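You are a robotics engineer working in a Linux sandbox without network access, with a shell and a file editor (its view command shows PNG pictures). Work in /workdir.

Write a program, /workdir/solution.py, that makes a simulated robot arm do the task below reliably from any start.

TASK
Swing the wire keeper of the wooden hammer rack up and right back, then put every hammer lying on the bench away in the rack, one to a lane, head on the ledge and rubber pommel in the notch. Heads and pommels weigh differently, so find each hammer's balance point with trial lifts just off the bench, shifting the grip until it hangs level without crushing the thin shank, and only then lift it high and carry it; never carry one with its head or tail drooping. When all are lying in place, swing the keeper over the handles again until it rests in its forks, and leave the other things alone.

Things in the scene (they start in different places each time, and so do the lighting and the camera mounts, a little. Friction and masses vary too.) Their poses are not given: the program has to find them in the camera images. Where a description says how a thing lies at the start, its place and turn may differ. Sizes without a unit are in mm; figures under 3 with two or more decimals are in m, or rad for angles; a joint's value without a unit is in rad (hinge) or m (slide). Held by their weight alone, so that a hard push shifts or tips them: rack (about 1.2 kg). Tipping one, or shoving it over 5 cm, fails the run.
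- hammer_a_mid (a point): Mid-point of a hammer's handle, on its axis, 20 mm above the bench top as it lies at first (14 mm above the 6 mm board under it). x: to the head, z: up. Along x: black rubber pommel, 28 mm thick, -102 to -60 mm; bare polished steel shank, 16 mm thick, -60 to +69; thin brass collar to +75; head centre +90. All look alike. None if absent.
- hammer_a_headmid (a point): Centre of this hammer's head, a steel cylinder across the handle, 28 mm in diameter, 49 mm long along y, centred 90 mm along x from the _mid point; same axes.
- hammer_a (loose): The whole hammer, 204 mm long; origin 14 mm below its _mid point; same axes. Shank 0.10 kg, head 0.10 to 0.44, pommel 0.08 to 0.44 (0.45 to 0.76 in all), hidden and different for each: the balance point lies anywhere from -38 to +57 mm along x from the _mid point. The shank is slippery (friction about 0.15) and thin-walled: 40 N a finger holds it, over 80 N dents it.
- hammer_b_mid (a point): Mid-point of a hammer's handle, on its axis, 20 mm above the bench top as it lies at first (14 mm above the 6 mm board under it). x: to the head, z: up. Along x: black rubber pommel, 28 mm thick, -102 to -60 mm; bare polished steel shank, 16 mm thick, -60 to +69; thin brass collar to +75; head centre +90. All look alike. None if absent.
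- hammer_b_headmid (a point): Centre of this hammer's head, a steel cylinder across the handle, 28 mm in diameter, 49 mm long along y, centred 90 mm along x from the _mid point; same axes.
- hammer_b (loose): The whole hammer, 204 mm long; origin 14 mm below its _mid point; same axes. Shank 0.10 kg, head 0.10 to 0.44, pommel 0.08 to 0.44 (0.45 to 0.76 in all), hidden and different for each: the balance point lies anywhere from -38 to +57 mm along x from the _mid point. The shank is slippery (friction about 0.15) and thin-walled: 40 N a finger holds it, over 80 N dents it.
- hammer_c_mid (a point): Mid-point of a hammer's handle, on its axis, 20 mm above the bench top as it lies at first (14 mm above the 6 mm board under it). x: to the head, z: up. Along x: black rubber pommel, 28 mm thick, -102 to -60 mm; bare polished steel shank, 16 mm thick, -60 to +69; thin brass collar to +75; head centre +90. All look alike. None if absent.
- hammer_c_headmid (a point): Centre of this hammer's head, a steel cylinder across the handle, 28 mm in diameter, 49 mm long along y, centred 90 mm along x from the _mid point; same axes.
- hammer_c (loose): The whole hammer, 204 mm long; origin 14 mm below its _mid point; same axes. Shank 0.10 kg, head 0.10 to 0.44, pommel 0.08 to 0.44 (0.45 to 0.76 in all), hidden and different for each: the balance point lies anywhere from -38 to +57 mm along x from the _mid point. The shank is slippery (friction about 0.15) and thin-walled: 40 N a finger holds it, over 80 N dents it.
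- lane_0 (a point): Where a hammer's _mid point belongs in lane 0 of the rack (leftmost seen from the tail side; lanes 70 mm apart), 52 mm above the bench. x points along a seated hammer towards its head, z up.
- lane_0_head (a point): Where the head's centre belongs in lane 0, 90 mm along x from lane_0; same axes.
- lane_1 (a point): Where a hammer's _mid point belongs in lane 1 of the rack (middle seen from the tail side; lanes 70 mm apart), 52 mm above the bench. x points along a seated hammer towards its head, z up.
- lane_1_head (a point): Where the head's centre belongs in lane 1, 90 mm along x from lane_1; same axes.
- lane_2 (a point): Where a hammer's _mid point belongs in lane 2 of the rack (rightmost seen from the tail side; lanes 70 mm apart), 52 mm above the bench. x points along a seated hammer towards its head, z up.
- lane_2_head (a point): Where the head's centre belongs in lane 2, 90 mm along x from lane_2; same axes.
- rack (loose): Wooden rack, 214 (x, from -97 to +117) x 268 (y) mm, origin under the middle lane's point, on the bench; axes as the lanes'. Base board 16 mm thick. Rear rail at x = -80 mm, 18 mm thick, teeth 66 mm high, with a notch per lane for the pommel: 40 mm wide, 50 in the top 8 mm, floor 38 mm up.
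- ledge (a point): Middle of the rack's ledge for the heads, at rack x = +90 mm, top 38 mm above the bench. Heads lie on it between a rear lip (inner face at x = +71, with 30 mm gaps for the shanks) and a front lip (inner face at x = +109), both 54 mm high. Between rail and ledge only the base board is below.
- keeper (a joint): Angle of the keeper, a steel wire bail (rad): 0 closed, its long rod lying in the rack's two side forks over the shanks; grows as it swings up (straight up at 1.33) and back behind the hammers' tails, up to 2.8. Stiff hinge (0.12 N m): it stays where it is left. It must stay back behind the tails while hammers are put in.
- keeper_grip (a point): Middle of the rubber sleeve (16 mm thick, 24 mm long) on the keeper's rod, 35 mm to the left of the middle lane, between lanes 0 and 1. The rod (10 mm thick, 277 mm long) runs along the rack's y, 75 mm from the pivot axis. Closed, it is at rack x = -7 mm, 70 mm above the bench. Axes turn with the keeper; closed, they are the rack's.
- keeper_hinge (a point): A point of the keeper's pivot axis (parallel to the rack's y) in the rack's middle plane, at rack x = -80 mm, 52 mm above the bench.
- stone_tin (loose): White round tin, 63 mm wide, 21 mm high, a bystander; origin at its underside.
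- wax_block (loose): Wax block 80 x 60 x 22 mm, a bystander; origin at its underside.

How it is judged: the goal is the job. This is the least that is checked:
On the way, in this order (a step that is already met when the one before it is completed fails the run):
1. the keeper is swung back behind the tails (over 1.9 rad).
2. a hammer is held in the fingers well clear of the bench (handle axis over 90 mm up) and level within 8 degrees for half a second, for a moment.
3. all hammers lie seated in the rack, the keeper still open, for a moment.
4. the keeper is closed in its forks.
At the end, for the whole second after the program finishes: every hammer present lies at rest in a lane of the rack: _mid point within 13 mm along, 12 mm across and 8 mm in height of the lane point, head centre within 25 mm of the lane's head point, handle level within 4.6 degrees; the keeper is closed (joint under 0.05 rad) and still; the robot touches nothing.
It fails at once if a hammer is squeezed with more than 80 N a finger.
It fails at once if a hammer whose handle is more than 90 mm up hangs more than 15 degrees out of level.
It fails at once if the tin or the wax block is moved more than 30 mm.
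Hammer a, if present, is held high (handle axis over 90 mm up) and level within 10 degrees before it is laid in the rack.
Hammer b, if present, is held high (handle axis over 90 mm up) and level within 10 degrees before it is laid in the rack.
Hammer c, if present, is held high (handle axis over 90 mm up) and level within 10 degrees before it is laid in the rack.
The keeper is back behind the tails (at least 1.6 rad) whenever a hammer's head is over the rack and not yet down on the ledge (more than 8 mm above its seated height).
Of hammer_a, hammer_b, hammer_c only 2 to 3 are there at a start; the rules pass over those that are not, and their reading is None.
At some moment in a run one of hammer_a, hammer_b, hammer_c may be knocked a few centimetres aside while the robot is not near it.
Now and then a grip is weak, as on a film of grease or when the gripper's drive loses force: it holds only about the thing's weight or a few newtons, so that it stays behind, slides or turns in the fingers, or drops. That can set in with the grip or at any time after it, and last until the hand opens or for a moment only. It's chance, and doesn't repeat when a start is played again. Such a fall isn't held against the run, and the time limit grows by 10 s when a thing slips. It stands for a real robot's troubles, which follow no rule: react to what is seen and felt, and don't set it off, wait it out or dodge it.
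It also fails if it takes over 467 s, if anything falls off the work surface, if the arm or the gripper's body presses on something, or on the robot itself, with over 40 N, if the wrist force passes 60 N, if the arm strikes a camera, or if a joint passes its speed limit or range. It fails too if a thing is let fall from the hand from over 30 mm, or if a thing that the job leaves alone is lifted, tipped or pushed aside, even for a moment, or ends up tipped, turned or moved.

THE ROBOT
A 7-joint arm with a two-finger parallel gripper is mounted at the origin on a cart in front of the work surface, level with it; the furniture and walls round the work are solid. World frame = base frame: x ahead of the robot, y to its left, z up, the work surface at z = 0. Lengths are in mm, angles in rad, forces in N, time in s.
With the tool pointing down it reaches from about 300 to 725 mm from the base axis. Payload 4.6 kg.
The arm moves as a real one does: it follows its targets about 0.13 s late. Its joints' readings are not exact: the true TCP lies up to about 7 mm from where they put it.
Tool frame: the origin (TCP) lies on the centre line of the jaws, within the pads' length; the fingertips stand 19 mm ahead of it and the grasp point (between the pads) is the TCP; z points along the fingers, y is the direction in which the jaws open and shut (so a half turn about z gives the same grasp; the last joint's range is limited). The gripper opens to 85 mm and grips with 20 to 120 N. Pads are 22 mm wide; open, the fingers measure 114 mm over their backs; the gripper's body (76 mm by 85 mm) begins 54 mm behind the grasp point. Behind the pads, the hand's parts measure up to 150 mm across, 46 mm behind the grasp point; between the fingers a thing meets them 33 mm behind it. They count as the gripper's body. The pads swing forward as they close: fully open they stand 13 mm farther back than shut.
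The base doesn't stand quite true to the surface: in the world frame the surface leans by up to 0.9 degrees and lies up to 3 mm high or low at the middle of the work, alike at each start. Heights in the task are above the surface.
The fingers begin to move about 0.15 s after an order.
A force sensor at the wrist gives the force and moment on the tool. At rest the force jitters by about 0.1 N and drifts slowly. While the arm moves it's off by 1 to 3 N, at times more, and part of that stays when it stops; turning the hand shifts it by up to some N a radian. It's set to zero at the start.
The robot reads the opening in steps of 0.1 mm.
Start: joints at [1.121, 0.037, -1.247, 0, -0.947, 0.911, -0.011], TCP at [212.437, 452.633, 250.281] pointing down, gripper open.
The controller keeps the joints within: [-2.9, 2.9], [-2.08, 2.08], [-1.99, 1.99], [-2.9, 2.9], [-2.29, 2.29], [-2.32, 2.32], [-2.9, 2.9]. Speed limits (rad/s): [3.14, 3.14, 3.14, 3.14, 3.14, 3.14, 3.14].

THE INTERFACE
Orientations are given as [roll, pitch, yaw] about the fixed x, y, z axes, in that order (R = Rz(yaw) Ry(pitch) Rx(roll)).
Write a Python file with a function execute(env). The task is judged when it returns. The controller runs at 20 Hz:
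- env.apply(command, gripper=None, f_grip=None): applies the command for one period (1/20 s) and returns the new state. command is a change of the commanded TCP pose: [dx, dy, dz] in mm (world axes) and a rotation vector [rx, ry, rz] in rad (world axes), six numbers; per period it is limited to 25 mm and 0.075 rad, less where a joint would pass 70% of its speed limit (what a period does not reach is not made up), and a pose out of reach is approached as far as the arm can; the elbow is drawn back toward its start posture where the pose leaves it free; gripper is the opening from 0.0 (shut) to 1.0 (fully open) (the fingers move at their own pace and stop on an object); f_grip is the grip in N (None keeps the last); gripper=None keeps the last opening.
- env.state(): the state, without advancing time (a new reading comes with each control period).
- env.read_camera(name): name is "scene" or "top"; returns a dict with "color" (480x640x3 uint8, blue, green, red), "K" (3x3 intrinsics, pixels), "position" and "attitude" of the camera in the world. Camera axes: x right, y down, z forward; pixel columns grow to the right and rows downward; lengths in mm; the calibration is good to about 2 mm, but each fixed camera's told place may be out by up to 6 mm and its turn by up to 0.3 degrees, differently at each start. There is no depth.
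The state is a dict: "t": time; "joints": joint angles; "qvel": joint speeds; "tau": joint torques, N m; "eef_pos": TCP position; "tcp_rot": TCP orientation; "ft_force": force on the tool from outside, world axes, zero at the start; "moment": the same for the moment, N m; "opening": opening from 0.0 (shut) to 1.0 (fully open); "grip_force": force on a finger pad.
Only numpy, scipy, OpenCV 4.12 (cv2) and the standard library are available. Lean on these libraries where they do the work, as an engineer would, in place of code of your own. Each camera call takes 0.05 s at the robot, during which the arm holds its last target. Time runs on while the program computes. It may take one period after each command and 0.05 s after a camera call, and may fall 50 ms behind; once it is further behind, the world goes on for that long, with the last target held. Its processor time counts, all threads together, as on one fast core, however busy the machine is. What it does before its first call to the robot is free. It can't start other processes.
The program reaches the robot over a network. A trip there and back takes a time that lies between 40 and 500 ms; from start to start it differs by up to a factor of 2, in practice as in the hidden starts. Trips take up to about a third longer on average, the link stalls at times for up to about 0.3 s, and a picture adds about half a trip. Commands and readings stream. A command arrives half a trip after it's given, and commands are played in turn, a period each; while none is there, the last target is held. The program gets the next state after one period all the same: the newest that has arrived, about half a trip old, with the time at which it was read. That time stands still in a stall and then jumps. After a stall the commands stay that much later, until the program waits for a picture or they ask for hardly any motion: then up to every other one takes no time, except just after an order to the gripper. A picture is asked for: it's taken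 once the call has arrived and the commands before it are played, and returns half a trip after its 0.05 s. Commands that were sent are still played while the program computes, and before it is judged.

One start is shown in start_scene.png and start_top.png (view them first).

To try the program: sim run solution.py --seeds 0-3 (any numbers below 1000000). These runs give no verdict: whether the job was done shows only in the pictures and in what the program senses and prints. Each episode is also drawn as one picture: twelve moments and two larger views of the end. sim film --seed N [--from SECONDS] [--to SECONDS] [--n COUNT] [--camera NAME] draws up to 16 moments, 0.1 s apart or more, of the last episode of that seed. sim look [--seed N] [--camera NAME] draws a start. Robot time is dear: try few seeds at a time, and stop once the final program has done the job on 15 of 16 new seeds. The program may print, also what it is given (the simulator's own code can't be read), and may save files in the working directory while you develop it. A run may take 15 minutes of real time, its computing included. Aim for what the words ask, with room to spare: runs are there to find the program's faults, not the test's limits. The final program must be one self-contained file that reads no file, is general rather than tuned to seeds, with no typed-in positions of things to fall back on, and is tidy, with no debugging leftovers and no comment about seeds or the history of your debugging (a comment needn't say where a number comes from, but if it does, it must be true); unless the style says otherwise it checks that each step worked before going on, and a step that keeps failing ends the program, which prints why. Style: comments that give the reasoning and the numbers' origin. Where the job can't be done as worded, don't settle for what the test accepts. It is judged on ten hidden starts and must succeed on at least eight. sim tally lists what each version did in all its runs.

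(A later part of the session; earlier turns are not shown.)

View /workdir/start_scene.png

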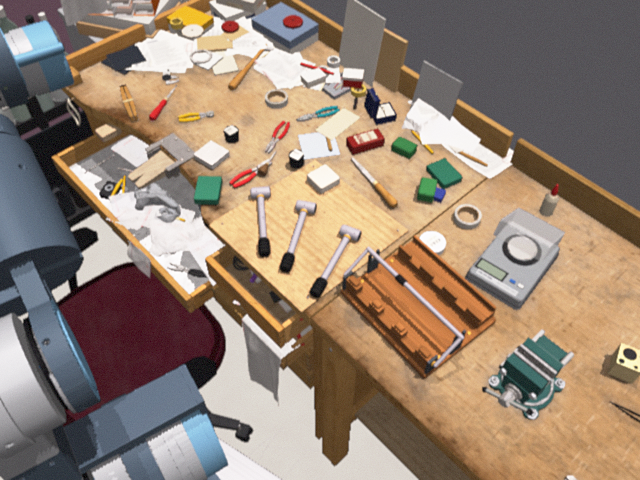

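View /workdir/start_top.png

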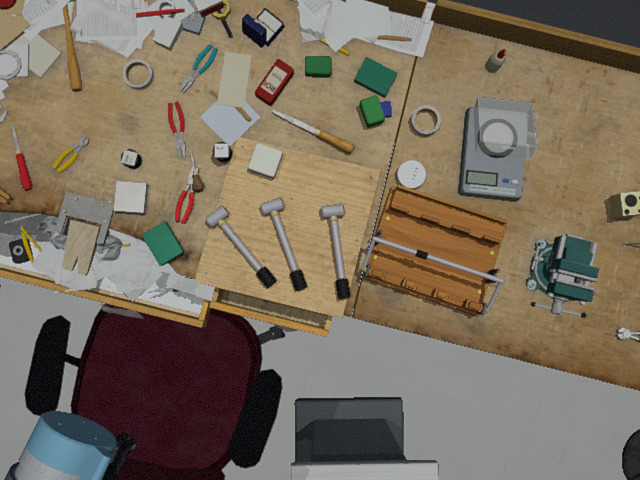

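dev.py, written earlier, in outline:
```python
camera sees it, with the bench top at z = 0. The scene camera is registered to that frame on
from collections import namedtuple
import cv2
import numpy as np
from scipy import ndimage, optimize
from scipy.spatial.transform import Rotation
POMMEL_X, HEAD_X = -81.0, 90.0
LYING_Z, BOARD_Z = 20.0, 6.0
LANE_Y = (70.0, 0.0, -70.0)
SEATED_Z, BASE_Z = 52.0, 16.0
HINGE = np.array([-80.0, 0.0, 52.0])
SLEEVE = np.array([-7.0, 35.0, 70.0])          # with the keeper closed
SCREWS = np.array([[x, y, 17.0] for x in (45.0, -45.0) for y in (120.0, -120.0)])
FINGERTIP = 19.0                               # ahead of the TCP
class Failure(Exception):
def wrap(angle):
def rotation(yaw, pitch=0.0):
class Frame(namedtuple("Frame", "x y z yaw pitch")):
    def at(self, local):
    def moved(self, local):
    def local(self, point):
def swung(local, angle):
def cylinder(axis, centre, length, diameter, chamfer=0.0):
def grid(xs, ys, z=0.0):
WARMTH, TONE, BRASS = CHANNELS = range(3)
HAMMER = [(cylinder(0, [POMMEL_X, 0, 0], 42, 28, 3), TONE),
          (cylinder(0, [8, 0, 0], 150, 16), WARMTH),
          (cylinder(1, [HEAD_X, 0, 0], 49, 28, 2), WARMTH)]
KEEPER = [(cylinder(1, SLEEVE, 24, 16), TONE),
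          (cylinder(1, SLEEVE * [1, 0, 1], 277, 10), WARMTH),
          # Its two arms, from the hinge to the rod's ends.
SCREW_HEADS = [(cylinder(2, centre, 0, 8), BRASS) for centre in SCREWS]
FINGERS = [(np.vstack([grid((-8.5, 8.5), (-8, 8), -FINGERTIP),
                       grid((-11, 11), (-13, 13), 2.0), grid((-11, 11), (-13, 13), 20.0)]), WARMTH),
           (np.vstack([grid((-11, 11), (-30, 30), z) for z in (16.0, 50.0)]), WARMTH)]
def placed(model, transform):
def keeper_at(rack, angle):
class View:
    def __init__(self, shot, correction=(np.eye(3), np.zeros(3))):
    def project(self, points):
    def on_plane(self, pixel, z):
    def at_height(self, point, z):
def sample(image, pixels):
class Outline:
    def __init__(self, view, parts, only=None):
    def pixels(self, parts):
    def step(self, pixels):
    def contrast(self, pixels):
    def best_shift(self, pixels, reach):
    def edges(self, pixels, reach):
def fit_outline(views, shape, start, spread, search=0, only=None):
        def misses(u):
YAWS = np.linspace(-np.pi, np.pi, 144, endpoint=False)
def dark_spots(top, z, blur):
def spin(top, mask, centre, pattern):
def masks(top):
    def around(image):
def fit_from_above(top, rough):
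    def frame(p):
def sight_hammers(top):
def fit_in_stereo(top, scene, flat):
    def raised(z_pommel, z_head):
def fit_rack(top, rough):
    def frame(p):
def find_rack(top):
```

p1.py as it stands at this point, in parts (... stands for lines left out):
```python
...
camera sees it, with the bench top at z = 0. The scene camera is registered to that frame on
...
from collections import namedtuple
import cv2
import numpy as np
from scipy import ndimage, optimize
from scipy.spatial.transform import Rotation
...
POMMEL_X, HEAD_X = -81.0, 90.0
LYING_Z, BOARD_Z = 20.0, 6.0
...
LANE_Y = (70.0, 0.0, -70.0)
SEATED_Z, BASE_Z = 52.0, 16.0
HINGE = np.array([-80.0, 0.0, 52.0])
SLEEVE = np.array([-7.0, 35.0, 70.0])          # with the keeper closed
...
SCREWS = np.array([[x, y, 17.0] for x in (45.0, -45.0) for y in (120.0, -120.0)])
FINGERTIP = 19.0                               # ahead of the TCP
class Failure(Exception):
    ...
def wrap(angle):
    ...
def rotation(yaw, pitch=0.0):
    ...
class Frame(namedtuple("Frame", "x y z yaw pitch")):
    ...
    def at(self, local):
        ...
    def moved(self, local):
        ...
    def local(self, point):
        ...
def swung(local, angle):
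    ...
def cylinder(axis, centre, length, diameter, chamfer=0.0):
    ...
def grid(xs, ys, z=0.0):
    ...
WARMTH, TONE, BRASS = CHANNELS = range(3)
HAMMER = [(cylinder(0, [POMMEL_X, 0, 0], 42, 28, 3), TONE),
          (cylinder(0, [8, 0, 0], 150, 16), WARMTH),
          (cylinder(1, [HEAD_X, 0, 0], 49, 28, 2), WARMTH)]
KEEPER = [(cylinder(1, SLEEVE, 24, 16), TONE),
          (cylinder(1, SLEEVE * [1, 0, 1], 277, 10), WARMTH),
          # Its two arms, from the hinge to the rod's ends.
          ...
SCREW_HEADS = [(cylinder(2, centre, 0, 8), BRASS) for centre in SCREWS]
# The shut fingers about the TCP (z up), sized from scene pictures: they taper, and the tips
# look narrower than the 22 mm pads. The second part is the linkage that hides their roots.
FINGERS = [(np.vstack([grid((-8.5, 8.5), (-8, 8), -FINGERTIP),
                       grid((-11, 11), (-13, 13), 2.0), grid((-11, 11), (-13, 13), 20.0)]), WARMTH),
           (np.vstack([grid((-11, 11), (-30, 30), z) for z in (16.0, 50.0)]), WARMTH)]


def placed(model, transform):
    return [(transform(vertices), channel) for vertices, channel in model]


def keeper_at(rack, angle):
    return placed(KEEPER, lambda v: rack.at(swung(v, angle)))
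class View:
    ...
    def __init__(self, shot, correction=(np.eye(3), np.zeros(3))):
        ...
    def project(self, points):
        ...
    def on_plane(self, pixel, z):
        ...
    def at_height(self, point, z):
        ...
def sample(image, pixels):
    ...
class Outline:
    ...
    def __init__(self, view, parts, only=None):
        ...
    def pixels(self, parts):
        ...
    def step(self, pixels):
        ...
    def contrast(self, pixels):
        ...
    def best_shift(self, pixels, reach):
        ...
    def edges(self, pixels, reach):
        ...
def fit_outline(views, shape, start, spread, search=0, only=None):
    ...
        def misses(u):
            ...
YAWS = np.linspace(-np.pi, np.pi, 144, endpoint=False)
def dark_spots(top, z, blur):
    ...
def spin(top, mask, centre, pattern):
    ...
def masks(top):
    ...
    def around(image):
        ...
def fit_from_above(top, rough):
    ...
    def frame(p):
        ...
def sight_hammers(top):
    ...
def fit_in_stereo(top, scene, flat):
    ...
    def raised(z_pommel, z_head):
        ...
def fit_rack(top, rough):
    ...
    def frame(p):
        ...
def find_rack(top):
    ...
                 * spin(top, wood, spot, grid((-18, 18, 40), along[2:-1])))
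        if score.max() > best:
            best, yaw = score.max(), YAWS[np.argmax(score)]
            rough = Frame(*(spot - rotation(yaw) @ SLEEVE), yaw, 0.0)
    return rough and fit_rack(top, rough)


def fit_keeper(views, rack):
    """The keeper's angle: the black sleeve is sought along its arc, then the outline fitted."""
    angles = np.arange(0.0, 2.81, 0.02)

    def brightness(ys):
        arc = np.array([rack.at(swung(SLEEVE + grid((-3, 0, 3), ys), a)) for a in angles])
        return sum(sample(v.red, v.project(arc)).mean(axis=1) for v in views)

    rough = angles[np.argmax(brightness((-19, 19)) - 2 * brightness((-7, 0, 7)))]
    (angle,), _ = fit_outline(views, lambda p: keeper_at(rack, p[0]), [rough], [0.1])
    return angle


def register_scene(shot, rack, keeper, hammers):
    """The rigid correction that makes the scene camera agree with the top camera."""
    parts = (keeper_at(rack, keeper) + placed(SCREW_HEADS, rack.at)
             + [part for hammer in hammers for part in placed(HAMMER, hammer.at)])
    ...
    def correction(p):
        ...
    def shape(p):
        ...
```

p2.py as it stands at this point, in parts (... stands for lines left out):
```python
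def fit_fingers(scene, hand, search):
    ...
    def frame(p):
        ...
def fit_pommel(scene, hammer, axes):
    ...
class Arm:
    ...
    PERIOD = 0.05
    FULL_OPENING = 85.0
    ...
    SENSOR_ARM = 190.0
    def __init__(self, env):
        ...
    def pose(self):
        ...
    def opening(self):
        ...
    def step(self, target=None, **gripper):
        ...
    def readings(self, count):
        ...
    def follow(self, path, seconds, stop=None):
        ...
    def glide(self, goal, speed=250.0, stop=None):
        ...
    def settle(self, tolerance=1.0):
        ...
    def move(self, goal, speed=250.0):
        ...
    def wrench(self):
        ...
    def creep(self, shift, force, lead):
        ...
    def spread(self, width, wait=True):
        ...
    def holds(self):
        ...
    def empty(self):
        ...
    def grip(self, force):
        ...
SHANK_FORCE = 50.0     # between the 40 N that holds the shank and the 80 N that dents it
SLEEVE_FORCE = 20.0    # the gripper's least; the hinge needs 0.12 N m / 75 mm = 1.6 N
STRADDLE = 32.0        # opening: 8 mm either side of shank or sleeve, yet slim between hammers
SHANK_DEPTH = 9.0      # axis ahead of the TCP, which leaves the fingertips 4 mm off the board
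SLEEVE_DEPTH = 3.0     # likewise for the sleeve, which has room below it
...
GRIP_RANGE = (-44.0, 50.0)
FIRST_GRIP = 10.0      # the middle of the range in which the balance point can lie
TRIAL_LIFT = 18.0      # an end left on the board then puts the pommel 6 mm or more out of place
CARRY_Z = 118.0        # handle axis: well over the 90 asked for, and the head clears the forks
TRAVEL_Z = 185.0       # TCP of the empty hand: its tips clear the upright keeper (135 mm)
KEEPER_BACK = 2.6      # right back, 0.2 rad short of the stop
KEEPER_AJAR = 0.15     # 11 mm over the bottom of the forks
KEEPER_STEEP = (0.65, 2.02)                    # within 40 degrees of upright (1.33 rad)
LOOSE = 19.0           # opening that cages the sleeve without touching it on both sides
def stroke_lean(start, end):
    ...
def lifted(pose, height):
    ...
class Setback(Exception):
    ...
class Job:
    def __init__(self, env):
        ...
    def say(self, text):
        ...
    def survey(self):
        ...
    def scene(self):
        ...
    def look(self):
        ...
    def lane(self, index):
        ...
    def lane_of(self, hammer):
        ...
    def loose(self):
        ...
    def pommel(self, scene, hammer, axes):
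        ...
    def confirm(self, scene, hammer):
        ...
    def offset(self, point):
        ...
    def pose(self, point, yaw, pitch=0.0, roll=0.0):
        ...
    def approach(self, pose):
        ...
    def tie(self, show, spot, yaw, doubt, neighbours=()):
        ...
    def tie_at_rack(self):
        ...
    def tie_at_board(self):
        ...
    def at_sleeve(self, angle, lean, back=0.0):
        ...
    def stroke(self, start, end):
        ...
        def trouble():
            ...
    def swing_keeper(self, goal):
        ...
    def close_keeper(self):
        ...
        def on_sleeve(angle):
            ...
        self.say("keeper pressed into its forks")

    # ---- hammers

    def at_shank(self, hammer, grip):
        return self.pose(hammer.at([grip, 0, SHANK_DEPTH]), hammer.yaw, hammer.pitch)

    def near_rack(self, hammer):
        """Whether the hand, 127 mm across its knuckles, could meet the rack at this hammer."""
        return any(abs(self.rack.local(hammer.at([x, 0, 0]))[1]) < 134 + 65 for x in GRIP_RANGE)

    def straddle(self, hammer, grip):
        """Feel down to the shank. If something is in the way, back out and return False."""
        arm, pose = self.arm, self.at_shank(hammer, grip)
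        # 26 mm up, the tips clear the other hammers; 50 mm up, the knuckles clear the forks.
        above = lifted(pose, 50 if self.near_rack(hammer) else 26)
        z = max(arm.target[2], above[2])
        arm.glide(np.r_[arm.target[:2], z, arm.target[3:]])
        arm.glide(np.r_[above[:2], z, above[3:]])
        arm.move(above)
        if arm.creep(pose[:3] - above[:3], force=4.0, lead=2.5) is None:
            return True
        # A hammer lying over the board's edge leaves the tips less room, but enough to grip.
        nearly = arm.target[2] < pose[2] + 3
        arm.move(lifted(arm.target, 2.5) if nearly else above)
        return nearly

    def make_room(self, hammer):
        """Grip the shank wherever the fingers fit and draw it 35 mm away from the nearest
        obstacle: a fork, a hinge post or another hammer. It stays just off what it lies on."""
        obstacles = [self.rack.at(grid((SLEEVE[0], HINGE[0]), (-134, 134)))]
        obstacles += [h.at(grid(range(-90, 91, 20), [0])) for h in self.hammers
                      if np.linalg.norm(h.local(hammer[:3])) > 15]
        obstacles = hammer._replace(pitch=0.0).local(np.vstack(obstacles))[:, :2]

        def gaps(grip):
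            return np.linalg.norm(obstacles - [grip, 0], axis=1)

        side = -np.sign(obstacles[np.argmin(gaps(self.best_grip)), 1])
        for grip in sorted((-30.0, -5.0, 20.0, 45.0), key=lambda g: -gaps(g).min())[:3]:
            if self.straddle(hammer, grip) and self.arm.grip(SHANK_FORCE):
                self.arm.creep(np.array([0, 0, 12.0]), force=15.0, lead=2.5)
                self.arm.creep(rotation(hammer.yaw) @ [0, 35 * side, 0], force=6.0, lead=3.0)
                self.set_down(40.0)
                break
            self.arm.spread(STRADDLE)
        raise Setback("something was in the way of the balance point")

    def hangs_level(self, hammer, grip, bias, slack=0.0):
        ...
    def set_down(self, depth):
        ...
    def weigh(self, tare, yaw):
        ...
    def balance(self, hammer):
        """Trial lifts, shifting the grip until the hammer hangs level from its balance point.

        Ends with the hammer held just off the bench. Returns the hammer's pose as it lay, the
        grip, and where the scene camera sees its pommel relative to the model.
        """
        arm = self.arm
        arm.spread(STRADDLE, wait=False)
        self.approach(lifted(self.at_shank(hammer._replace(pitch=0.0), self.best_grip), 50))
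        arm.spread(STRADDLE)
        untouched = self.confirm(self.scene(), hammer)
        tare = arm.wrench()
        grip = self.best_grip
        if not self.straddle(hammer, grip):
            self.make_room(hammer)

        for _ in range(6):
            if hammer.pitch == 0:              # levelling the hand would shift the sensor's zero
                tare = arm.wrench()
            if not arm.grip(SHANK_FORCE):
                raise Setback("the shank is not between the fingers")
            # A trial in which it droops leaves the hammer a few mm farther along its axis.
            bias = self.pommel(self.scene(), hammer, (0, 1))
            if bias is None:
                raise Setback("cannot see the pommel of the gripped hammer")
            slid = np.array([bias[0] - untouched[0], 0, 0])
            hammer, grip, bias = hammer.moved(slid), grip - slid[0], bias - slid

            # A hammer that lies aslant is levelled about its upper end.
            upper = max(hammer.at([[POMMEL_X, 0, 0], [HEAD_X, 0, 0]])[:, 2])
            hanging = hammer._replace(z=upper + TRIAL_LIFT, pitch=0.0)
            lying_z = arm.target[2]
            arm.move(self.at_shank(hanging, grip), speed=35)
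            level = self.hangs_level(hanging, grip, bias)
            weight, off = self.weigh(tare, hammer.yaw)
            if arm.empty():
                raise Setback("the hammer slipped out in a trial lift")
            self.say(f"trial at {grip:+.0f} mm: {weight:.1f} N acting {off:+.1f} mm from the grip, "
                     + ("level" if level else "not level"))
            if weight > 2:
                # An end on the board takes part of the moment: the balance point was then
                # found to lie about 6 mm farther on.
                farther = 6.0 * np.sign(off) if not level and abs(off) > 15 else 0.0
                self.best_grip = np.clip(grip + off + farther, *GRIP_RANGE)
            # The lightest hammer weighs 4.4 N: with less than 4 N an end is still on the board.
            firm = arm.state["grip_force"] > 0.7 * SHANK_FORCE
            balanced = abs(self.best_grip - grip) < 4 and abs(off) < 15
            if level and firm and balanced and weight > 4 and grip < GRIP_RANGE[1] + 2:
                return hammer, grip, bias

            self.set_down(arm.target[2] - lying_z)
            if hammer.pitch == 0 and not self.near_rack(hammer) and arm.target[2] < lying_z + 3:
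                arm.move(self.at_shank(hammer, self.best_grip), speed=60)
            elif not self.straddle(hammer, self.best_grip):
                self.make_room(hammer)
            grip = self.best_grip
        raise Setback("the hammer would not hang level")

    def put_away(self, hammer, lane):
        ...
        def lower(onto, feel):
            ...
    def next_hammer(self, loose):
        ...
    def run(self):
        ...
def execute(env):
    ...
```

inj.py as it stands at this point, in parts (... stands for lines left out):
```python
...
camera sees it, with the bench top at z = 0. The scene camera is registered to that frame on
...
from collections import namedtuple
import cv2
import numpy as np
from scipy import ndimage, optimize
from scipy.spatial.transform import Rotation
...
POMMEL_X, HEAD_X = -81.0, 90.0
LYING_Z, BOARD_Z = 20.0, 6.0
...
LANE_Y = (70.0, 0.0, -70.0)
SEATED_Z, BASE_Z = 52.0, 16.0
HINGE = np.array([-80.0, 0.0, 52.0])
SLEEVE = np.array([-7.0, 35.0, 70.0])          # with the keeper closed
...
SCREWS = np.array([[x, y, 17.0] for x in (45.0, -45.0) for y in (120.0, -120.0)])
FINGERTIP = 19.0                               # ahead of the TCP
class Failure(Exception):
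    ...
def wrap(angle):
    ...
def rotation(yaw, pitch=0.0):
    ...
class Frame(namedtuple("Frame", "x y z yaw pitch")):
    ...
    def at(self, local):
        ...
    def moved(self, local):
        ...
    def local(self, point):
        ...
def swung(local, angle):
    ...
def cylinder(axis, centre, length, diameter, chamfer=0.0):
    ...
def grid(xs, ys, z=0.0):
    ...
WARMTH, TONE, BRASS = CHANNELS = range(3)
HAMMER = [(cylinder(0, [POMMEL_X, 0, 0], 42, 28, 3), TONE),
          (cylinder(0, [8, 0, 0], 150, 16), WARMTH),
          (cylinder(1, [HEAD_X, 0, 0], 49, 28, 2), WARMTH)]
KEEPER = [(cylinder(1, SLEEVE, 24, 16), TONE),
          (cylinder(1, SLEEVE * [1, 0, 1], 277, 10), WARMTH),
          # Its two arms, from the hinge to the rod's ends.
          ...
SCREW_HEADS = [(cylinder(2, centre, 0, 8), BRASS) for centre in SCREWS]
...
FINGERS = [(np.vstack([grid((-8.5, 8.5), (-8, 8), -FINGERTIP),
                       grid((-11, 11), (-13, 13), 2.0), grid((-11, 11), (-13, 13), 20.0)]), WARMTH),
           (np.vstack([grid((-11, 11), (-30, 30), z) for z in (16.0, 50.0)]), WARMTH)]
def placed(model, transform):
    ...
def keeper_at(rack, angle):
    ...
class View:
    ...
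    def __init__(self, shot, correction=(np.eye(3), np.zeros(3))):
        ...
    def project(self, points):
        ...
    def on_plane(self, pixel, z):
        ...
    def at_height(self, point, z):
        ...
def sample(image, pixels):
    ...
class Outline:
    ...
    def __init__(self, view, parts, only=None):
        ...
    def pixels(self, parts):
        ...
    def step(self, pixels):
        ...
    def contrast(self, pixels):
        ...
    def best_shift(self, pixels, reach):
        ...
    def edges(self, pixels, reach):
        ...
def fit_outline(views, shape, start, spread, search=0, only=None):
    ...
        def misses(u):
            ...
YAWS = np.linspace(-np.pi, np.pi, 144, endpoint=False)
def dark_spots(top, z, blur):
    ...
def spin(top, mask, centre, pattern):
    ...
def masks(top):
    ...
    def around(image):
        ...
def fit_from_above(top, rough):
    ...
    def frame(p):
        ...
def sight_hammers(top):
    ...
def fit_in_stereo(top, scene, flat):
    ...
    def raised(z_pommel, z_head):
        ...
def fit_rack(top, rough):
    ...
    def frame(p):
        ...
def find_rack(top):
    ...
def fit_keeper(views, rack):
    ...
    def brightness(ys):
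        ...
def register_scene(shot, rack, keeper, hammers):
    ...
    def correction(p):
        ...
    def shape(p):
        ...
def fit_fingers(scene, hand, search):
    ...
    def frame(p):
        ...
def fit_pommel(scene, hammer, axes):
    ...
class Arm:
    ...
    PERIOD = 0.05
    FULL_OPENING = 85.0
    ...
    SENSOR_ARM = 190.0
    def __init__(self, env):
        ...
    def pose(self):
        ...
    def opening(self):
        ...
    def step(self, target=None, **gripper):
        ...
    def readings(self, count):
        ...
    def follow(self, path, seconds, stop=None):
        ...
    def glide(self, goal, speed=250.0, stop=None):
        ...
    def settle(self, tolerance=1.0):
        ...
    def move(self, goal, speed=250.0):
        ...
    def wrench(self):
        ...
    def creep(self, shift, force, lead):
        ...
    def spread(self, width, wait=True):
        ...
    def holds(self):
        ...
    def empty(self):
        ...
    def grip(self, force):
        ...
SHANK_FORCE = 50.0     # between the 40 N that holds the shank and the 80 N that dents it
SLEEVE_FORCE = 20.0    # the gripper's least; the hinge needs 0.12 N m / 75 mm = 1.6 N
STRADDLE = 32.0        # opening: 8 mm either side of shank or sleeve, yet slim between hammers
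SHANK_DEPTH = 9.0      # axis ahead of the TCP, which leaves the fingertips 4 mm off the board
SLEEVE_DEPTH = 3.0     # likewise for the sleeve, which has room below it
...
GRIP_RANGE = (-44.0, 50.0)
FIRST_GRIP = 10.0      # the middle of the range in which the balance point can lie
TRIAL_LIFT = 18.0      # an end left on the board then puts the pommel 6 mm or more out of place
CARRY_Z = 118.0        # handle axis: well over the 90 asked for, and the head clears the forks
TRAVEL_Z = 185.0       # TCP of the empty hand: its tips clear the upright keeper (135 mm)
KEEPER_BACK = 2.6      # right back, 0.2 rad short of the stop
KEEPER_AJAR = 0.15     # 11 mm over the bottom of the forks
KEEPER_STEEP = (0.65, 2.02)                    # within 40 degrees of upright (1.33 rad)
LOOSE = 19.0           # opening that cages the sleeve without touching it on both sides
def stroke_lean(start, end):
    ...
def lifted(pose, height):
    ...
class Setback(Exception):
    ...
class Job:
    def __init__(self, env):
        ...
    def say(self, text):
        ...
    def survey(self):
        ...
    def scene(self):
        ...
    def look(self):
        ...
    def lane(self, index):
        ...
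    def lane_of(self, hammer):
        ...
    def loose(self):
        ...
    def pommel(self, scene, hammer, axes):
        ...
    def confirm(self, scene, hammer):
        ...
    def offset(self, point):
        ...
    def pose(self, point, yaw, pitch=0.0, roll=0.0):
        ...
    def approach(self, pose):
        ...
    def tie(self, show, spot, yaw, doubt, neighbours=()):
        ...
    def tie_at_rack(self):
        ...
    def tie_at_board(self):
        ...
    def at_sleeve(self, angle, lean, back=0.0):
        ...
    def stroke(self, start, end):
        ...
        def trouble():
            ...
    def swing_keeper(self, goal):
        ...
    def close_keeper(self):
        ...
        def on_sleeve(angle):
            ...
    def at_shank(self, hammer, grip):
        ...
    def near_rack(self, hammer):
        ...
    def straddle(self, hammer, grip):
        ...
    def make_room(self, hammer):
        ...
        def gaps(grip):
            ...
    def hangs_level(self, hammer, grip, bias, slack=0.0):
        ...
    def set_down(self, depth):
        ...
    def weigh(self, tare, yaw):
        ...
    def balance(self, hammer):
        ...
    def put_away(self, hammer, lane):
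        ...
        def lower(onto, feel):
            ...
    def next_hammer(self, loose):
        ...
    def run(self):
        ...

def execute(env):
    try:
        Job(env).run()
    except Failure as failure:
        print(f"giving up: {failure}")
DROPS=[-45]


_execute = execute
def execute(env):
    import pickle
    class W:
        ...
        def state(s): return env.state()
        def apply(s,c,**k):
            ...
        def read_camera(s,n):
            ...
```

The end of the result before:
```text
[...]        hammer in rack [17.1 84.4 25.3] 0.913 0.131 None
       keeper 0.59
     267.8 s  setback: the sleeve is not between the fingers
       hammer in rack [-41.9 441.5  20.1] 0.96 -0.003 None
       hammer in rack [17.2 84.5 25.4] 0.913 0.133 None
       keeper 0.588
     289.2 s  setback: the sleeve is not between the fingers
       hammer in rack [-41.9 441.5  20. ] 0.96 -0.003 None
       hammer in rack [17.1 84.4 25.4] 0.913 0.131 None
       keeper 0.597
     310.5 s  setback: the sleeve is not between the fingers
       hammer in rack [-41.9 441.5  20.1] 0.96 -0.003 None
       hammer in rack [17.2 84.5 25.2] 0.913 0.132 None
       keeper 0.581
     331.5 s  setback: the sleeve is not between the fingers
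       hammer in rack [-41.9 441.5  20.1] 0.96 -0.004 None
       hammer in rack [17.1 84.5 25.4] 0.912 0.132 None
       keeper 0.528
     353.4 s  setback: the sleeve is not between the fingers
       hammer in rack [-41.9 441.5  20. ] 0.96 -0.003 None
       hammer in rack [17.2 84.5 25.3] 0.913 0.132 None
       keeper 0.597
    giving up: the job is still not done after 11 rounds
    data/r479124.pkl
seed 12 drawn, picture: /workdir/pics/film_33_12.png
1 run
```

```bash
cd /workdir; python3 - <<'E'
def sub(s,a,b):
    assert s.count(a)==1,a
    return s.replace(a,b)
s=open('p1.py').read()
a=s.index("def fit_keeper");b=s.index("    (angle,), _ = fit")
s=s[:a]+'''def fit_keeper(views, rack):
    """The keeper's angle: a black sleeve on a steel rod is sought along the arc, then fitted."""
    angles = np.arange(0.0, 2.81, 0.02)

    def mean(view, image, ys):
        points = SLEEVE + grid((-2, 0, 2), ys)
        return sample(image, view.project(np.array([rack.at(swung(points, a)) for a in angles]))).mean(1)

    score = sum(mean(v, v.red, (-19, 19)) - 2 * mean(v, v.red, (-7, 0, 7))
                - 2 * np.maximum(mean(v, v.channels[WARMTH], range(-160, 100, 10)), 0) for v in views)
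    rough = angles[np.argmax(score)]
'''+s[b:]
s=sub(s,'''def placed(model''','''# Points on top of the rack with the keeper back: base, rail, ledge lips, forks (their height
# estimated from the pictures, on the high side), and the keeper's arms and rod.
ACROSS = np.arange(-132, 133, 8)
RACK_TOP = np.vstack([grid(range(-97, 118, 8), ACROSS, BASE_Z),
                      grid((-89, -80, -71), ACROSS, 66.0),
                      grid((65, 71, 109, 115), ACROSS, 54.0),
                      grid((-20, -7, 8), (-134, -126, 126, 134), 95.0),
                      grid(range(-152, -70, 8), (-142, -134, 134, 142), 80.0),
                      grid([-152], ACROSS, 82.0)])


def placed(model''')
s=s.replace("WARMTH)]\n\n\n# Points on top","WARMTH)]\n\n# Points on top")
open('p1.py','w').write(s)
s=open('p2.py').read()
a=s.index("    def near_rack");b=s.index("        z = max(arm.target[2], above[2])")
s=s[:a]+'''    def rack_contact(self, hammer, grip):
        """How far above its grasp the descending hand could first meet the rack; errs high."""
        tcp = hammer.moved([grip, 0, SHANK_DEPTH])._replace(pitch=0.0)
        x, y, z = tcp.local(self.rack.at(RACK_TOP)).T
        x, y = np.abs(x), np.abs(y)
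        # The hand's underside relative to the TCP, with 5 mm to spare all round: the fingers,
        # the linkage that slopes up and out from them, and the body.
        underside = np.select([(x < 24) & (y < 36), (x < 24) & (y < 75), (x < 45) & (y < 48)],
                              [-FINGERTIP, y - 25, 50], np.inf)
        return np.max(z - underside)

    def straddle(self, hammer, grip):
        """Feel down to the shank. If something is in the way, back out and return False."""
        arm, pose = self.arm, self.at_shank(hammer, grip)
        contact = self.rack_contact(hammer, grip)
        if contact > 50:                       # a finger over a fork: not worth trying
            return False
        # 26 mm up, the tips clear the other hammers.
        above = lifted(pose, max(26, contact + 5))
'''+s[b:]
s=sub(s,"        z = max(arm.target[2], above[2])\n","        z = max(arm.target[2], self.hover(hammer)[2])\n")
s=sub(s,'''    def straddle(self''','''    def hover(self, hammer):
        """A level pose over the likeliest grip, high enough to move along the whole shank."""
        contact = max(self.rack_contact(hammer, g) for g in np.linspace(*GRIP_RANGE, 6))
        return lifted(self.at_shank(hammer._replace(pitch=0.0), self.best_grip), max(50, contact + 10))

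    def straddle(self''')
s=sub(s,"self.approach(lifted(self.at_shank(hammer._replace(pitch=0.0), self.best_grip), 50))","self.approach(self.hover(hammer))")
s=sub(s,'''            if hammer.pitch == 0 and not self.near_rack(hammer) and arm.target[2] < lying_z + 3:
''','''            in_the_open = all(self.rack_contact(hammer, g) < 0 for g in np.linspace(grip, self.best_grip, 4))
            if in_the_open and hammer.pitch == 0 and arm.target[2] < lying_z + 3:
''')
s=sub(s,"key=lambda g: -gaps(g).min())[:3]:","key=lambda g: -gaps(g).min()):")
open('p2.py','w').write(s)
E
cat p1.py p2.py hook.py > dev.py; cat > t13.py <<'E'
import dev,pickle,glob
from dev import *
dev.print=lambda *a:None
for f in sorted(glob.glob('data/r*')):
    log,pics=pickle.load(open(f,'rb'))
    top=View(pics[0][2]);rack=find_rack(top);H=[h for s,h in sight_hammers(top) if s>.55];q=fit_keeper([top],rack)
    c,su=register_scene(pics[1][2],rack,q,H);o=[]
    for i in [i for i,p in enumerate(pics) if p[0]=='top'][1:]:
        t,s=View(pics[i][2]),View(pics[i+1][2],c);r=fit_rack(t,rack) or rack;o.append(round(float(fit_keeper([t,s],r)),2))
    print(f,round(q,2),o)
    if '479124' in f:
        x=pics[[i for i,p in enumerate(pics) if p[0]=='top'][2]:];cv2.imwrite('z.png',np.hstack([cv2.resize(p[2]['color'][170:380,300:520],None,fx=3,fy=3,interpolation=cv2.INTER_CUBIC) for p in (x[0],x[1],pics[-2])]))
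E
OMP_NUM_THREADS=1 python3 t13.py
```

View /workdir/z.png

```text
data/r472188.pkl 0.36 [2.59, 2.59, 2.59, 2.59, 0.0]
data/r473507.pkl 0.41 [2.59, 2.59, 2.59, 0.0]
data/r474561.pkl 0.27 [2.6, 2.6, 2.6, 2.6, 2.6, 0.01]
data/r474569.pkl 0.23 [2.6, 2.6, 2.6, 2.6, 2.6, 2.6, 0.0]
data/r475741.pkl 0.39 [2.58, 2.58, 2.58, 2.58, 0.0]
data/r478339.pkl 0.27 [2.59, 2.59, 2.6]
data/r479124.pkl 0.31 [2.59, 2.6, 2.68, 2.7, 2.68, 2.67, 2.67, 2.67, 2.68, 2.69, 2.68]
data/r482333.pkl 0.12 [2.57, 2.57, 2.57, 2.57, 0.01]
data/r484203.pkl 0.36 [2.59, 2.59, 2.59, 2.59, 0.08]
data/r487138.pkl 0.23 [2.6, 2.6, 2.6, 0.01]
data/r498194.pkl 0.27 [2.63, 2.63, 2.63, 2.63, 0.01]
data/r498502.pkl 0.39 [2.6, 2.6, 2.6, 2.6, 2.61, 2.6, 0.01]
data/r499499.pkl 0.34 [2.61, 2.61, 2.62, 0.07]
data/r499544.pkl 0.36 [2.59, 2.59, 2.59, 0.01]
data/r500415.pkl 0.16 [2.59, 2.59, 2.59, 2.59, 0.09]
```

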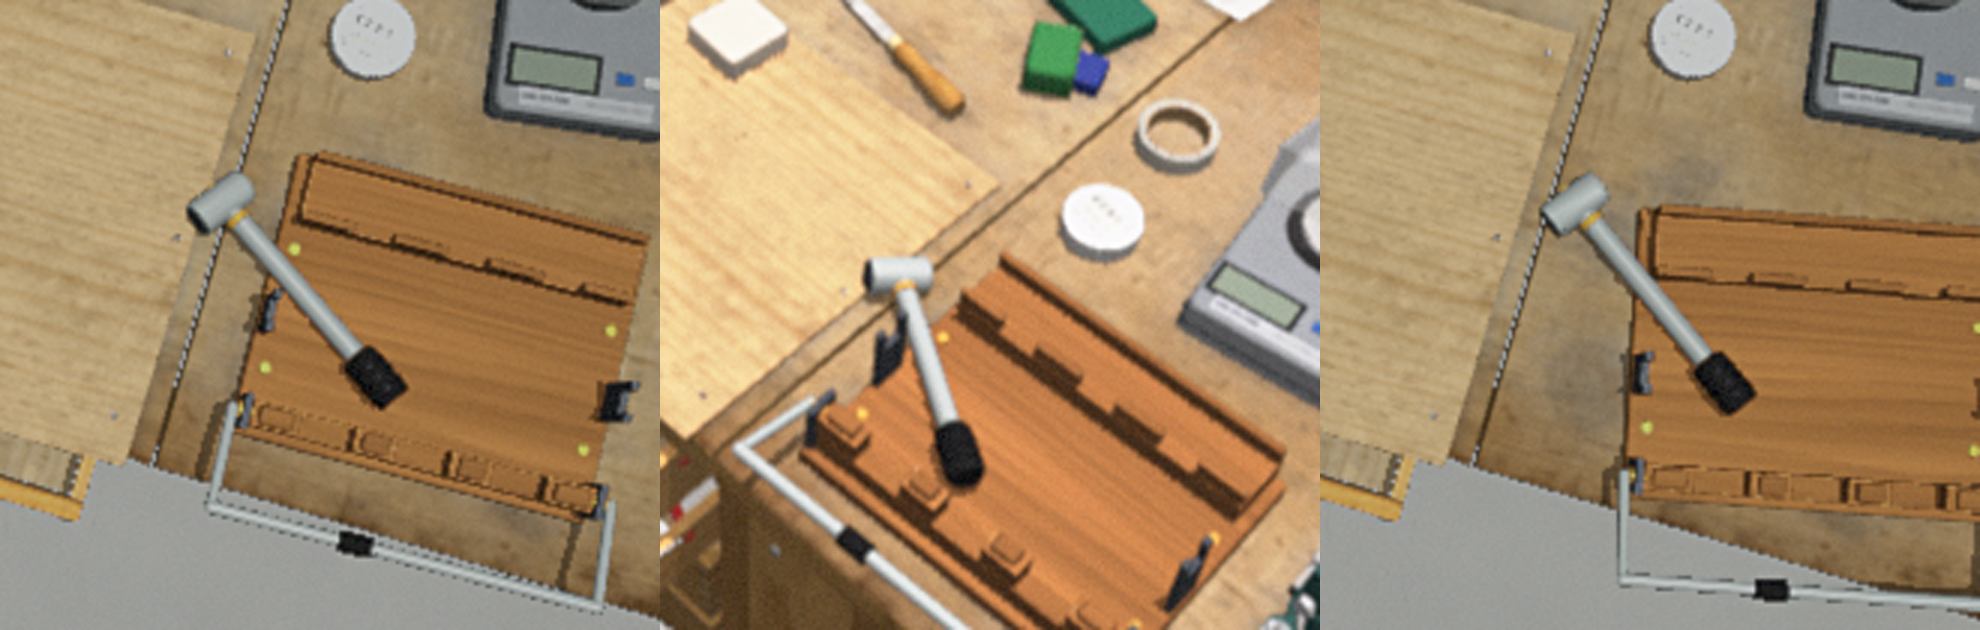

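```bash
cd /workdir; sed -i 's/35 \* side, 0\], force=6.0/35 * side, 0], force=4.5/' p2.py; (cat p1.py p2.py; echo "DROPS=[-10]"; cat hook2.py) > inj2.py;(cat p1.py p2.py; echo "DROPS=[-45]"; cat hook2.py) > inj.py;  sim run inj2.py --seeds 15 > log3.txt; sim run inj.py --seeds 12 >> log3.txt; sim run inj.py --seeds 16 >> log3.txt; grep -v "load\|stroke\|fingers 0\|stereo\|pommel (" log3.txt
```

```text
seed 15: ran (192.27 s, 4.46 s of it while the program computed)
  peaks (forces smoothed over 0.04 s; joint_speed as a share of its limit): {'wrist_N': 23.11, 'joint_speed': 0.43}
  printed:
       0.0 s  2 hammers, keeper at 0.27 rad
       fingers 1.0
      14.8 s  arm tied to the cameras, offset [ 5.7 -4.5  2.3] mm
      41.6 s  keeper swung to 2.60 rad
       rack moved [-0.1  0.1  0. ] -0.001 False [0.99, 0.98, 0.13, 0.13]
       hammer in rack [-19.7 327.1  19.7] 0.482 -0.003 None
       hammer in rack [-54.9 236.6  20.3] 0.283 -0.005 None
       keeper 2.59
      57.4 s  arm tied to the cameras, offset [ 3.2 -3.2  3.8] mm
      72.2 s  trial at +10 mm: 5.5 N acting +32.5 mm from the grip, not level
       down 18.0 16.56170068758535
      83.6 s  trial at +50 mm: 5.7 N acting -3.7 mm from the grip, level
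    INJECT 86.5167
      88.2 s  setback: the hammer fell on the way
       rack moved [-0.  -0.1  0. ] 0.0 False [0.99, 0.68, 0.16]
       hammer in rack [-19.6 327.1  19.8] 0.482 -0.002 None
       hammer in rack [-44.5 155.   13.9] 0.003 -0.012 None
       keeper 2.648
      99.9 s  setback: something was in the way of the balance point
       rack moved [0. 0. 0.] 0.0 False [0.99, 0.72, 0.15]
       hammer in rack [-19.6 327.1  19.7] 0.482 -0.004 None
       hammer in rack [-44.5 155.   13.9] 0.003 -0.012 None
       keeper 2.648
     110.6 s  setback: something was in the way of the balance point
       rack moved [ 0. -0.  0.] -0.0 False [0.99, 0.71, 0.16]
       hammer in rack [-19.6 327.1  19.7] 0.482 -0.003 None
       hammer in rack [-44.5 155.   13.8] 0.003 -0.013 None
       keeper 2.648
     121.1 s  setback: something was in the way of the balance point
       rack moved [-0.  0.  0.] 0.0 False [0.99, 0.68, 0.15]
       hammer in rack [-19.5 327.1  19.7] 0.482 -0.003 None
       hammer in rack [-44.5 155.   13.9] 0.003 -0.014 None
       keeper 2.648
     131.8 s  setback: something was in the way of the balance point
       rack moved [0. 0. 0.] -0.0 False [0.99, 0.68, 0.15]
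       hammer in rack [-19.6 327.1  19.7] 0.481 -0.003 None
       hammer in rack [-44.5 154.9  13.9] 0.003 -0.012 None
       keeper 2.648
     142.5 s  setback: something was in the way of the balance point
       rack moved [-0. -0.  0.] 0.0 False [0.99, 0.68, 0.15]
       hammer in rack [-19.6 327.1  19.7] 0.481 -0.003 None
       hammer in rack [-44.5 155.   13.8] 0.002 -0.012 None
       keeper 2.648
     153.2 s  setback: something was in the way of the balance point
       rack moved [0. 0. 0.] 0.0 False [0.99, 0.68, 0.15]
       hammer in rack [-19.5 327.1  19.6] 0.481 -0.005 None
       hammer in rack [-44.5 155.   13.8] 0.002 -0.013 None
       keeper 2.648
     164.0 s  setback: something was in the way of the balance point
       rack moved [ 0. -0.  0.] -0.0 False [0.99, 0.68, 0.15]
       hammer in rack [-19.6 327.1  19.8] 0.481 -0.003 None
       hammer in rack [-44.5 155.   13.8] 0.003 -0.013 None
       keeper 2.649
     174.6 s  setback: something was in the way of the balance point
       rack moved [-0. -0.  0.] -0.0 False [0.99, 0.72, 0.14]
       hammer in rack [-19.6 327.1  19.7] 0.482 -0.003 None
       hammer in rack [-44.6 155.   13.9] 0.003 -0.013 None
       keeper 2.648
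     185.2 s  setback: something was in the way of the balance point
       rack moved [-0.  0.  0.] 0.0 False [0.99, 0.68, 0.15]
       hammer in rack [-19.5 327.1  19.7] 0.481 -0.003 None
       hammer in rack [-44.4 155.   13.8] 0.003 -0.013 None
       keeper 2.648
    giving up: the job is still not done after 11 rounds
    data/r478339.pkl
seed 15 drawn, picture: /workdir/pics/film_34_15.png
1 run
seed 12: ran (308.07 s, 3.13 s of it while the program computed)
  peaks (forces smoothed over 0.04 s; joint_speed as a share of its limit): {'wrist_N': 30.83, 'joint_speed': 0.43}
  printed:
       0.0 s  2 hammers, keeper at 0.31 rad
       fingers 1.0
      17.3 s  arm tied to the cameras, offset [ 4.7 -6.   1.8] mm
      48.1 s  keeper swung to 2.60 rad
       rack moved [-1.2  0.3  0. ] -0.0 False [0.97, 0.97, 0.19]
       hammer in rack [ 29.5 332.2  20.3] 0.718 -0.005 None
       hammer in rack [-39.6 442.   20.1] 0.956 -0.003 None
       keeper 2.589
       fingers 1.0
      67.6 s  arm tied to the cameras, offset [ 1.7 -2.9  4.9] mm
      86.3 s  trial at +10 mm: 6.3 N acting +17.1 mm from the grip, not level
       down 18.0 16.277077112769305
     100.1 s  trial at +35 mm: 6.8 N acting +5.2 mm from the grip, level
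       down 18.0 None
     112.9 s  trial at +40 mm: 6.8 N acting +0.1 mm from the grip, level
    INJECT 116.9667
     118.8 s  setback: the hammer fell on the way
       rack moved [ 0.4 -0.4  0. ] -0.005 False [0.97, 0.5, 0.18, 0.13, 0.08]
       hammer in rack [-42.4 442.2  20.1] 0.961 -0.002 None
       hammer in rack [  4.  109.4  37. ] 0.494 0.168 None
       keeper 2.596
     150.2 s  trial at +41 mm: 6.8 N acting -0.3 mm from the grip, level
       down 26.0 15.313494318782631
     163.3 s  hammer laid in lane 0
       rack moved [-0.2  0.2  0. ] 0.002 False [0.98, 0.46, 0.19, 0.12]
       hammer in rack [-41.4 442.   20.1] 0.959 -0.002 None
       hammer in rack [-0.6 68.5 55. ] -0.005 -0.041 0
       keeper 2.593
     188.8 s  trial at +10 mm: 6.9 N acting +9.0 mm from the grip, level
       down 17.999999999999993 None
     202.1 s  setback: the hammer slipped out in a trial lift
       rack moved [0. 0. 0.] 0.0 False [0.98, 0.46, 0.2, 0.13]
       hammer in rack [-43.  439.6  20.3] 0.961 -0.003 None
       hammer in rack [-0.7 68.5 55. ] -0.005 -0.041 0
       keeper 2.593
     227.7 s  trial at +19 mm: 7.0 N acting +1.2 mm from the grip, level
       down 26.0 19.193293197910563
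     244.7 s  hammer laid in lane 1
       rack moved [-0. -0.  0.] 0.0 False [0.92, 0.46, 0.17]
       hammer in rack [-0.2 -0.4 52. ] -0.003 -0.02 1
       hammer in rack [-0.6 68.6 54.9] -0.005 -0.04 0
       keeper 2.593
     284.2 s  keeper swung to 0.15 rad
       home -1.3720381889810653
     300.1 s  keeper pressed into its forks
       rack moved [-0.  0.  0.] 0.0 False [0.76, 0.37]
       hammer in rack [-0.3 -0.4 52.1] -0.004 -0.02 1
       hammer in rack [-0.5 68.6 55. ] -0.006 -0.041 0
       keeper 0.019
     304.4 s  done: all hammers seated, keeper closed
    data/r479124.pkl
seed 12 drawn, picture: /workdir/pics/film_35_12.png
1 run
seed 16: ran (347.78 s, 3.76 s of it while the program computed)
  peaks (forces smoothed over 0.04 s; joint_speed as a share of its limit): {'wrist_N': 28.09, 'joint_speed': 0.44}
  printed:
       0.0 s  3 hammers, keeper at 0.12 rad
       fingers 1.0
      17.5 s  arm tied to the cameras, offset [8.6 4.1 2.4] mm
      48.6 s  keeper swung to 2.60 rad
       rack moved [0.4 0.1 0. ] -0.002 False [0.98, 0.97, 0.97]
       hammer in rack [-22.8 276.4  19.5] 0.213 -0.001 None
       hammer in rack [-44.3 354.9  19.7] 0.376 -0.002 None
       hammer in rack [-39.  440.3  20.6] 0.733 -0.0 None
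       keeper 2.577
       fingers 1.0
      66.0 s  arm tied to the cameras, offset [5.  5.9 4.4] mm
      84.1 s  trial at +10 mm: 6.1 N acting +26.4 mm from the grip, not level
       down 18.0 16.253047553162297
      98.2 s  trial at +44 mm: 6.3 N acting -5.5 mm from the grip, level
       down 18.0 None
     111.5 s  trial at +38 mm: 6.1 N acting +1.1 mm from the grip, level
    INJECT 115.1833
     117.2 s  setback: the hammer fell on the way
       rack moved [0.2 0.3 0. ] -0.003 False [0.97, 0.97, 0.89, 0.14]
       hammer in rack [-45.6 354.4  19.8] 0.379 -0.002 None
       hammer in rack [-40.5 439.9  20.6] 0.736 -0.002 None
       hammer in rack [  4.9 110.   69.8] 0.061 0.122 None
       keeper 2.576
     145.4 s  trial at +40 mm: 6.1 N acting -2.3 mm from the grip, level
       down 26.0 19.04029736553744
     159.1 s  hammer laid in lane 0
       rack moved [ 0.1 -0.2  0. ] 0.0 False [0.97, 0.97, 0.87]
       hammer in rack [-45.6 354.6  19.7] 0.379 -0.002 None
       hammer in rack [-40.6 440.   20.6] 0.736 -0.003 None
       hammer in rack [-0.2 70.4 51.4] -0.002 -0.018 0
       keeper 2.577
     184.8 s  trial at +10 mm: 5.9 N acting -27.1 mm from the grip, not level
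       down 18.000000000000007 16.57146212705876
     198.6 s  trial at -24 mm: 6.3 N acting -11.1 mm from the grip, level
       down 18.000000000000007 None
     212.0 s  trial at -35 mm: 6.3 N acting +0.7 mm from the grip, level
       down 26.0 16.46497647104046
     227.8 s  hammer laid in lane 2
       rack moved [-0. -0.  0.] -0.0 False [0.97, 0.87, 0.87]
       hammer in rack [-40.5 440.   20.6] 0.736 -0.002 None
       hammer in rack [  2.7 -69.3  50.1] 0.0 -0.012 2
       hammer in rack [-0.2 70.4 51.4] -0.003 -0.017 0
       keeper 2.576
     253.4 s  trial at +10 mm: 5.8 N acting +28.2 mm from the grip, not level
       down 18.0 16.544330103968136
     267.4 s  trial at +45 mm: 5.9 N acting -1.2 mm from the grip, level
       down 26.0 19.578585419084263
     284.6 s  hammer laid in lane 1
       rack moved [0. 0. 0.] 0.0 False [0.87, 0.87, 0.86]
       hammer in rack [  2.7 -69.3  50.1] -0.0 -0.012 2
       hammer in rack [-0.2 70.4 51.4] -0.003 -0.017 0
       hammer in rack [ 2.8 -0.2 50.3] -0.001 -0.011 1
       keeper 2.576
     323.4 s  keeper swung to 0.15 rad
       home -1.3599826259045216
     339.6 s  keeper pressed into its forks
       rack moved [ 1.2 -0.1  0. ] -0.002 False [0.71, 0.7, 0.64]
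       hammer in rack [ 2.6 -0.2 50.5] -0.002 -0.011 1
       hammer in rack [  2.6 -69.2  50.2] -0.0 -0.012 2
       hammer in rack [-0.3 70.4 51.7] -0.003 -0.017 0
       keeper 0.02
     343.9 s  done: all hammers seated, keeper closed
    data/r471995.pkl
seed 16 drawn, picture: /workdir/pics/film_36_16.png
1 run
```

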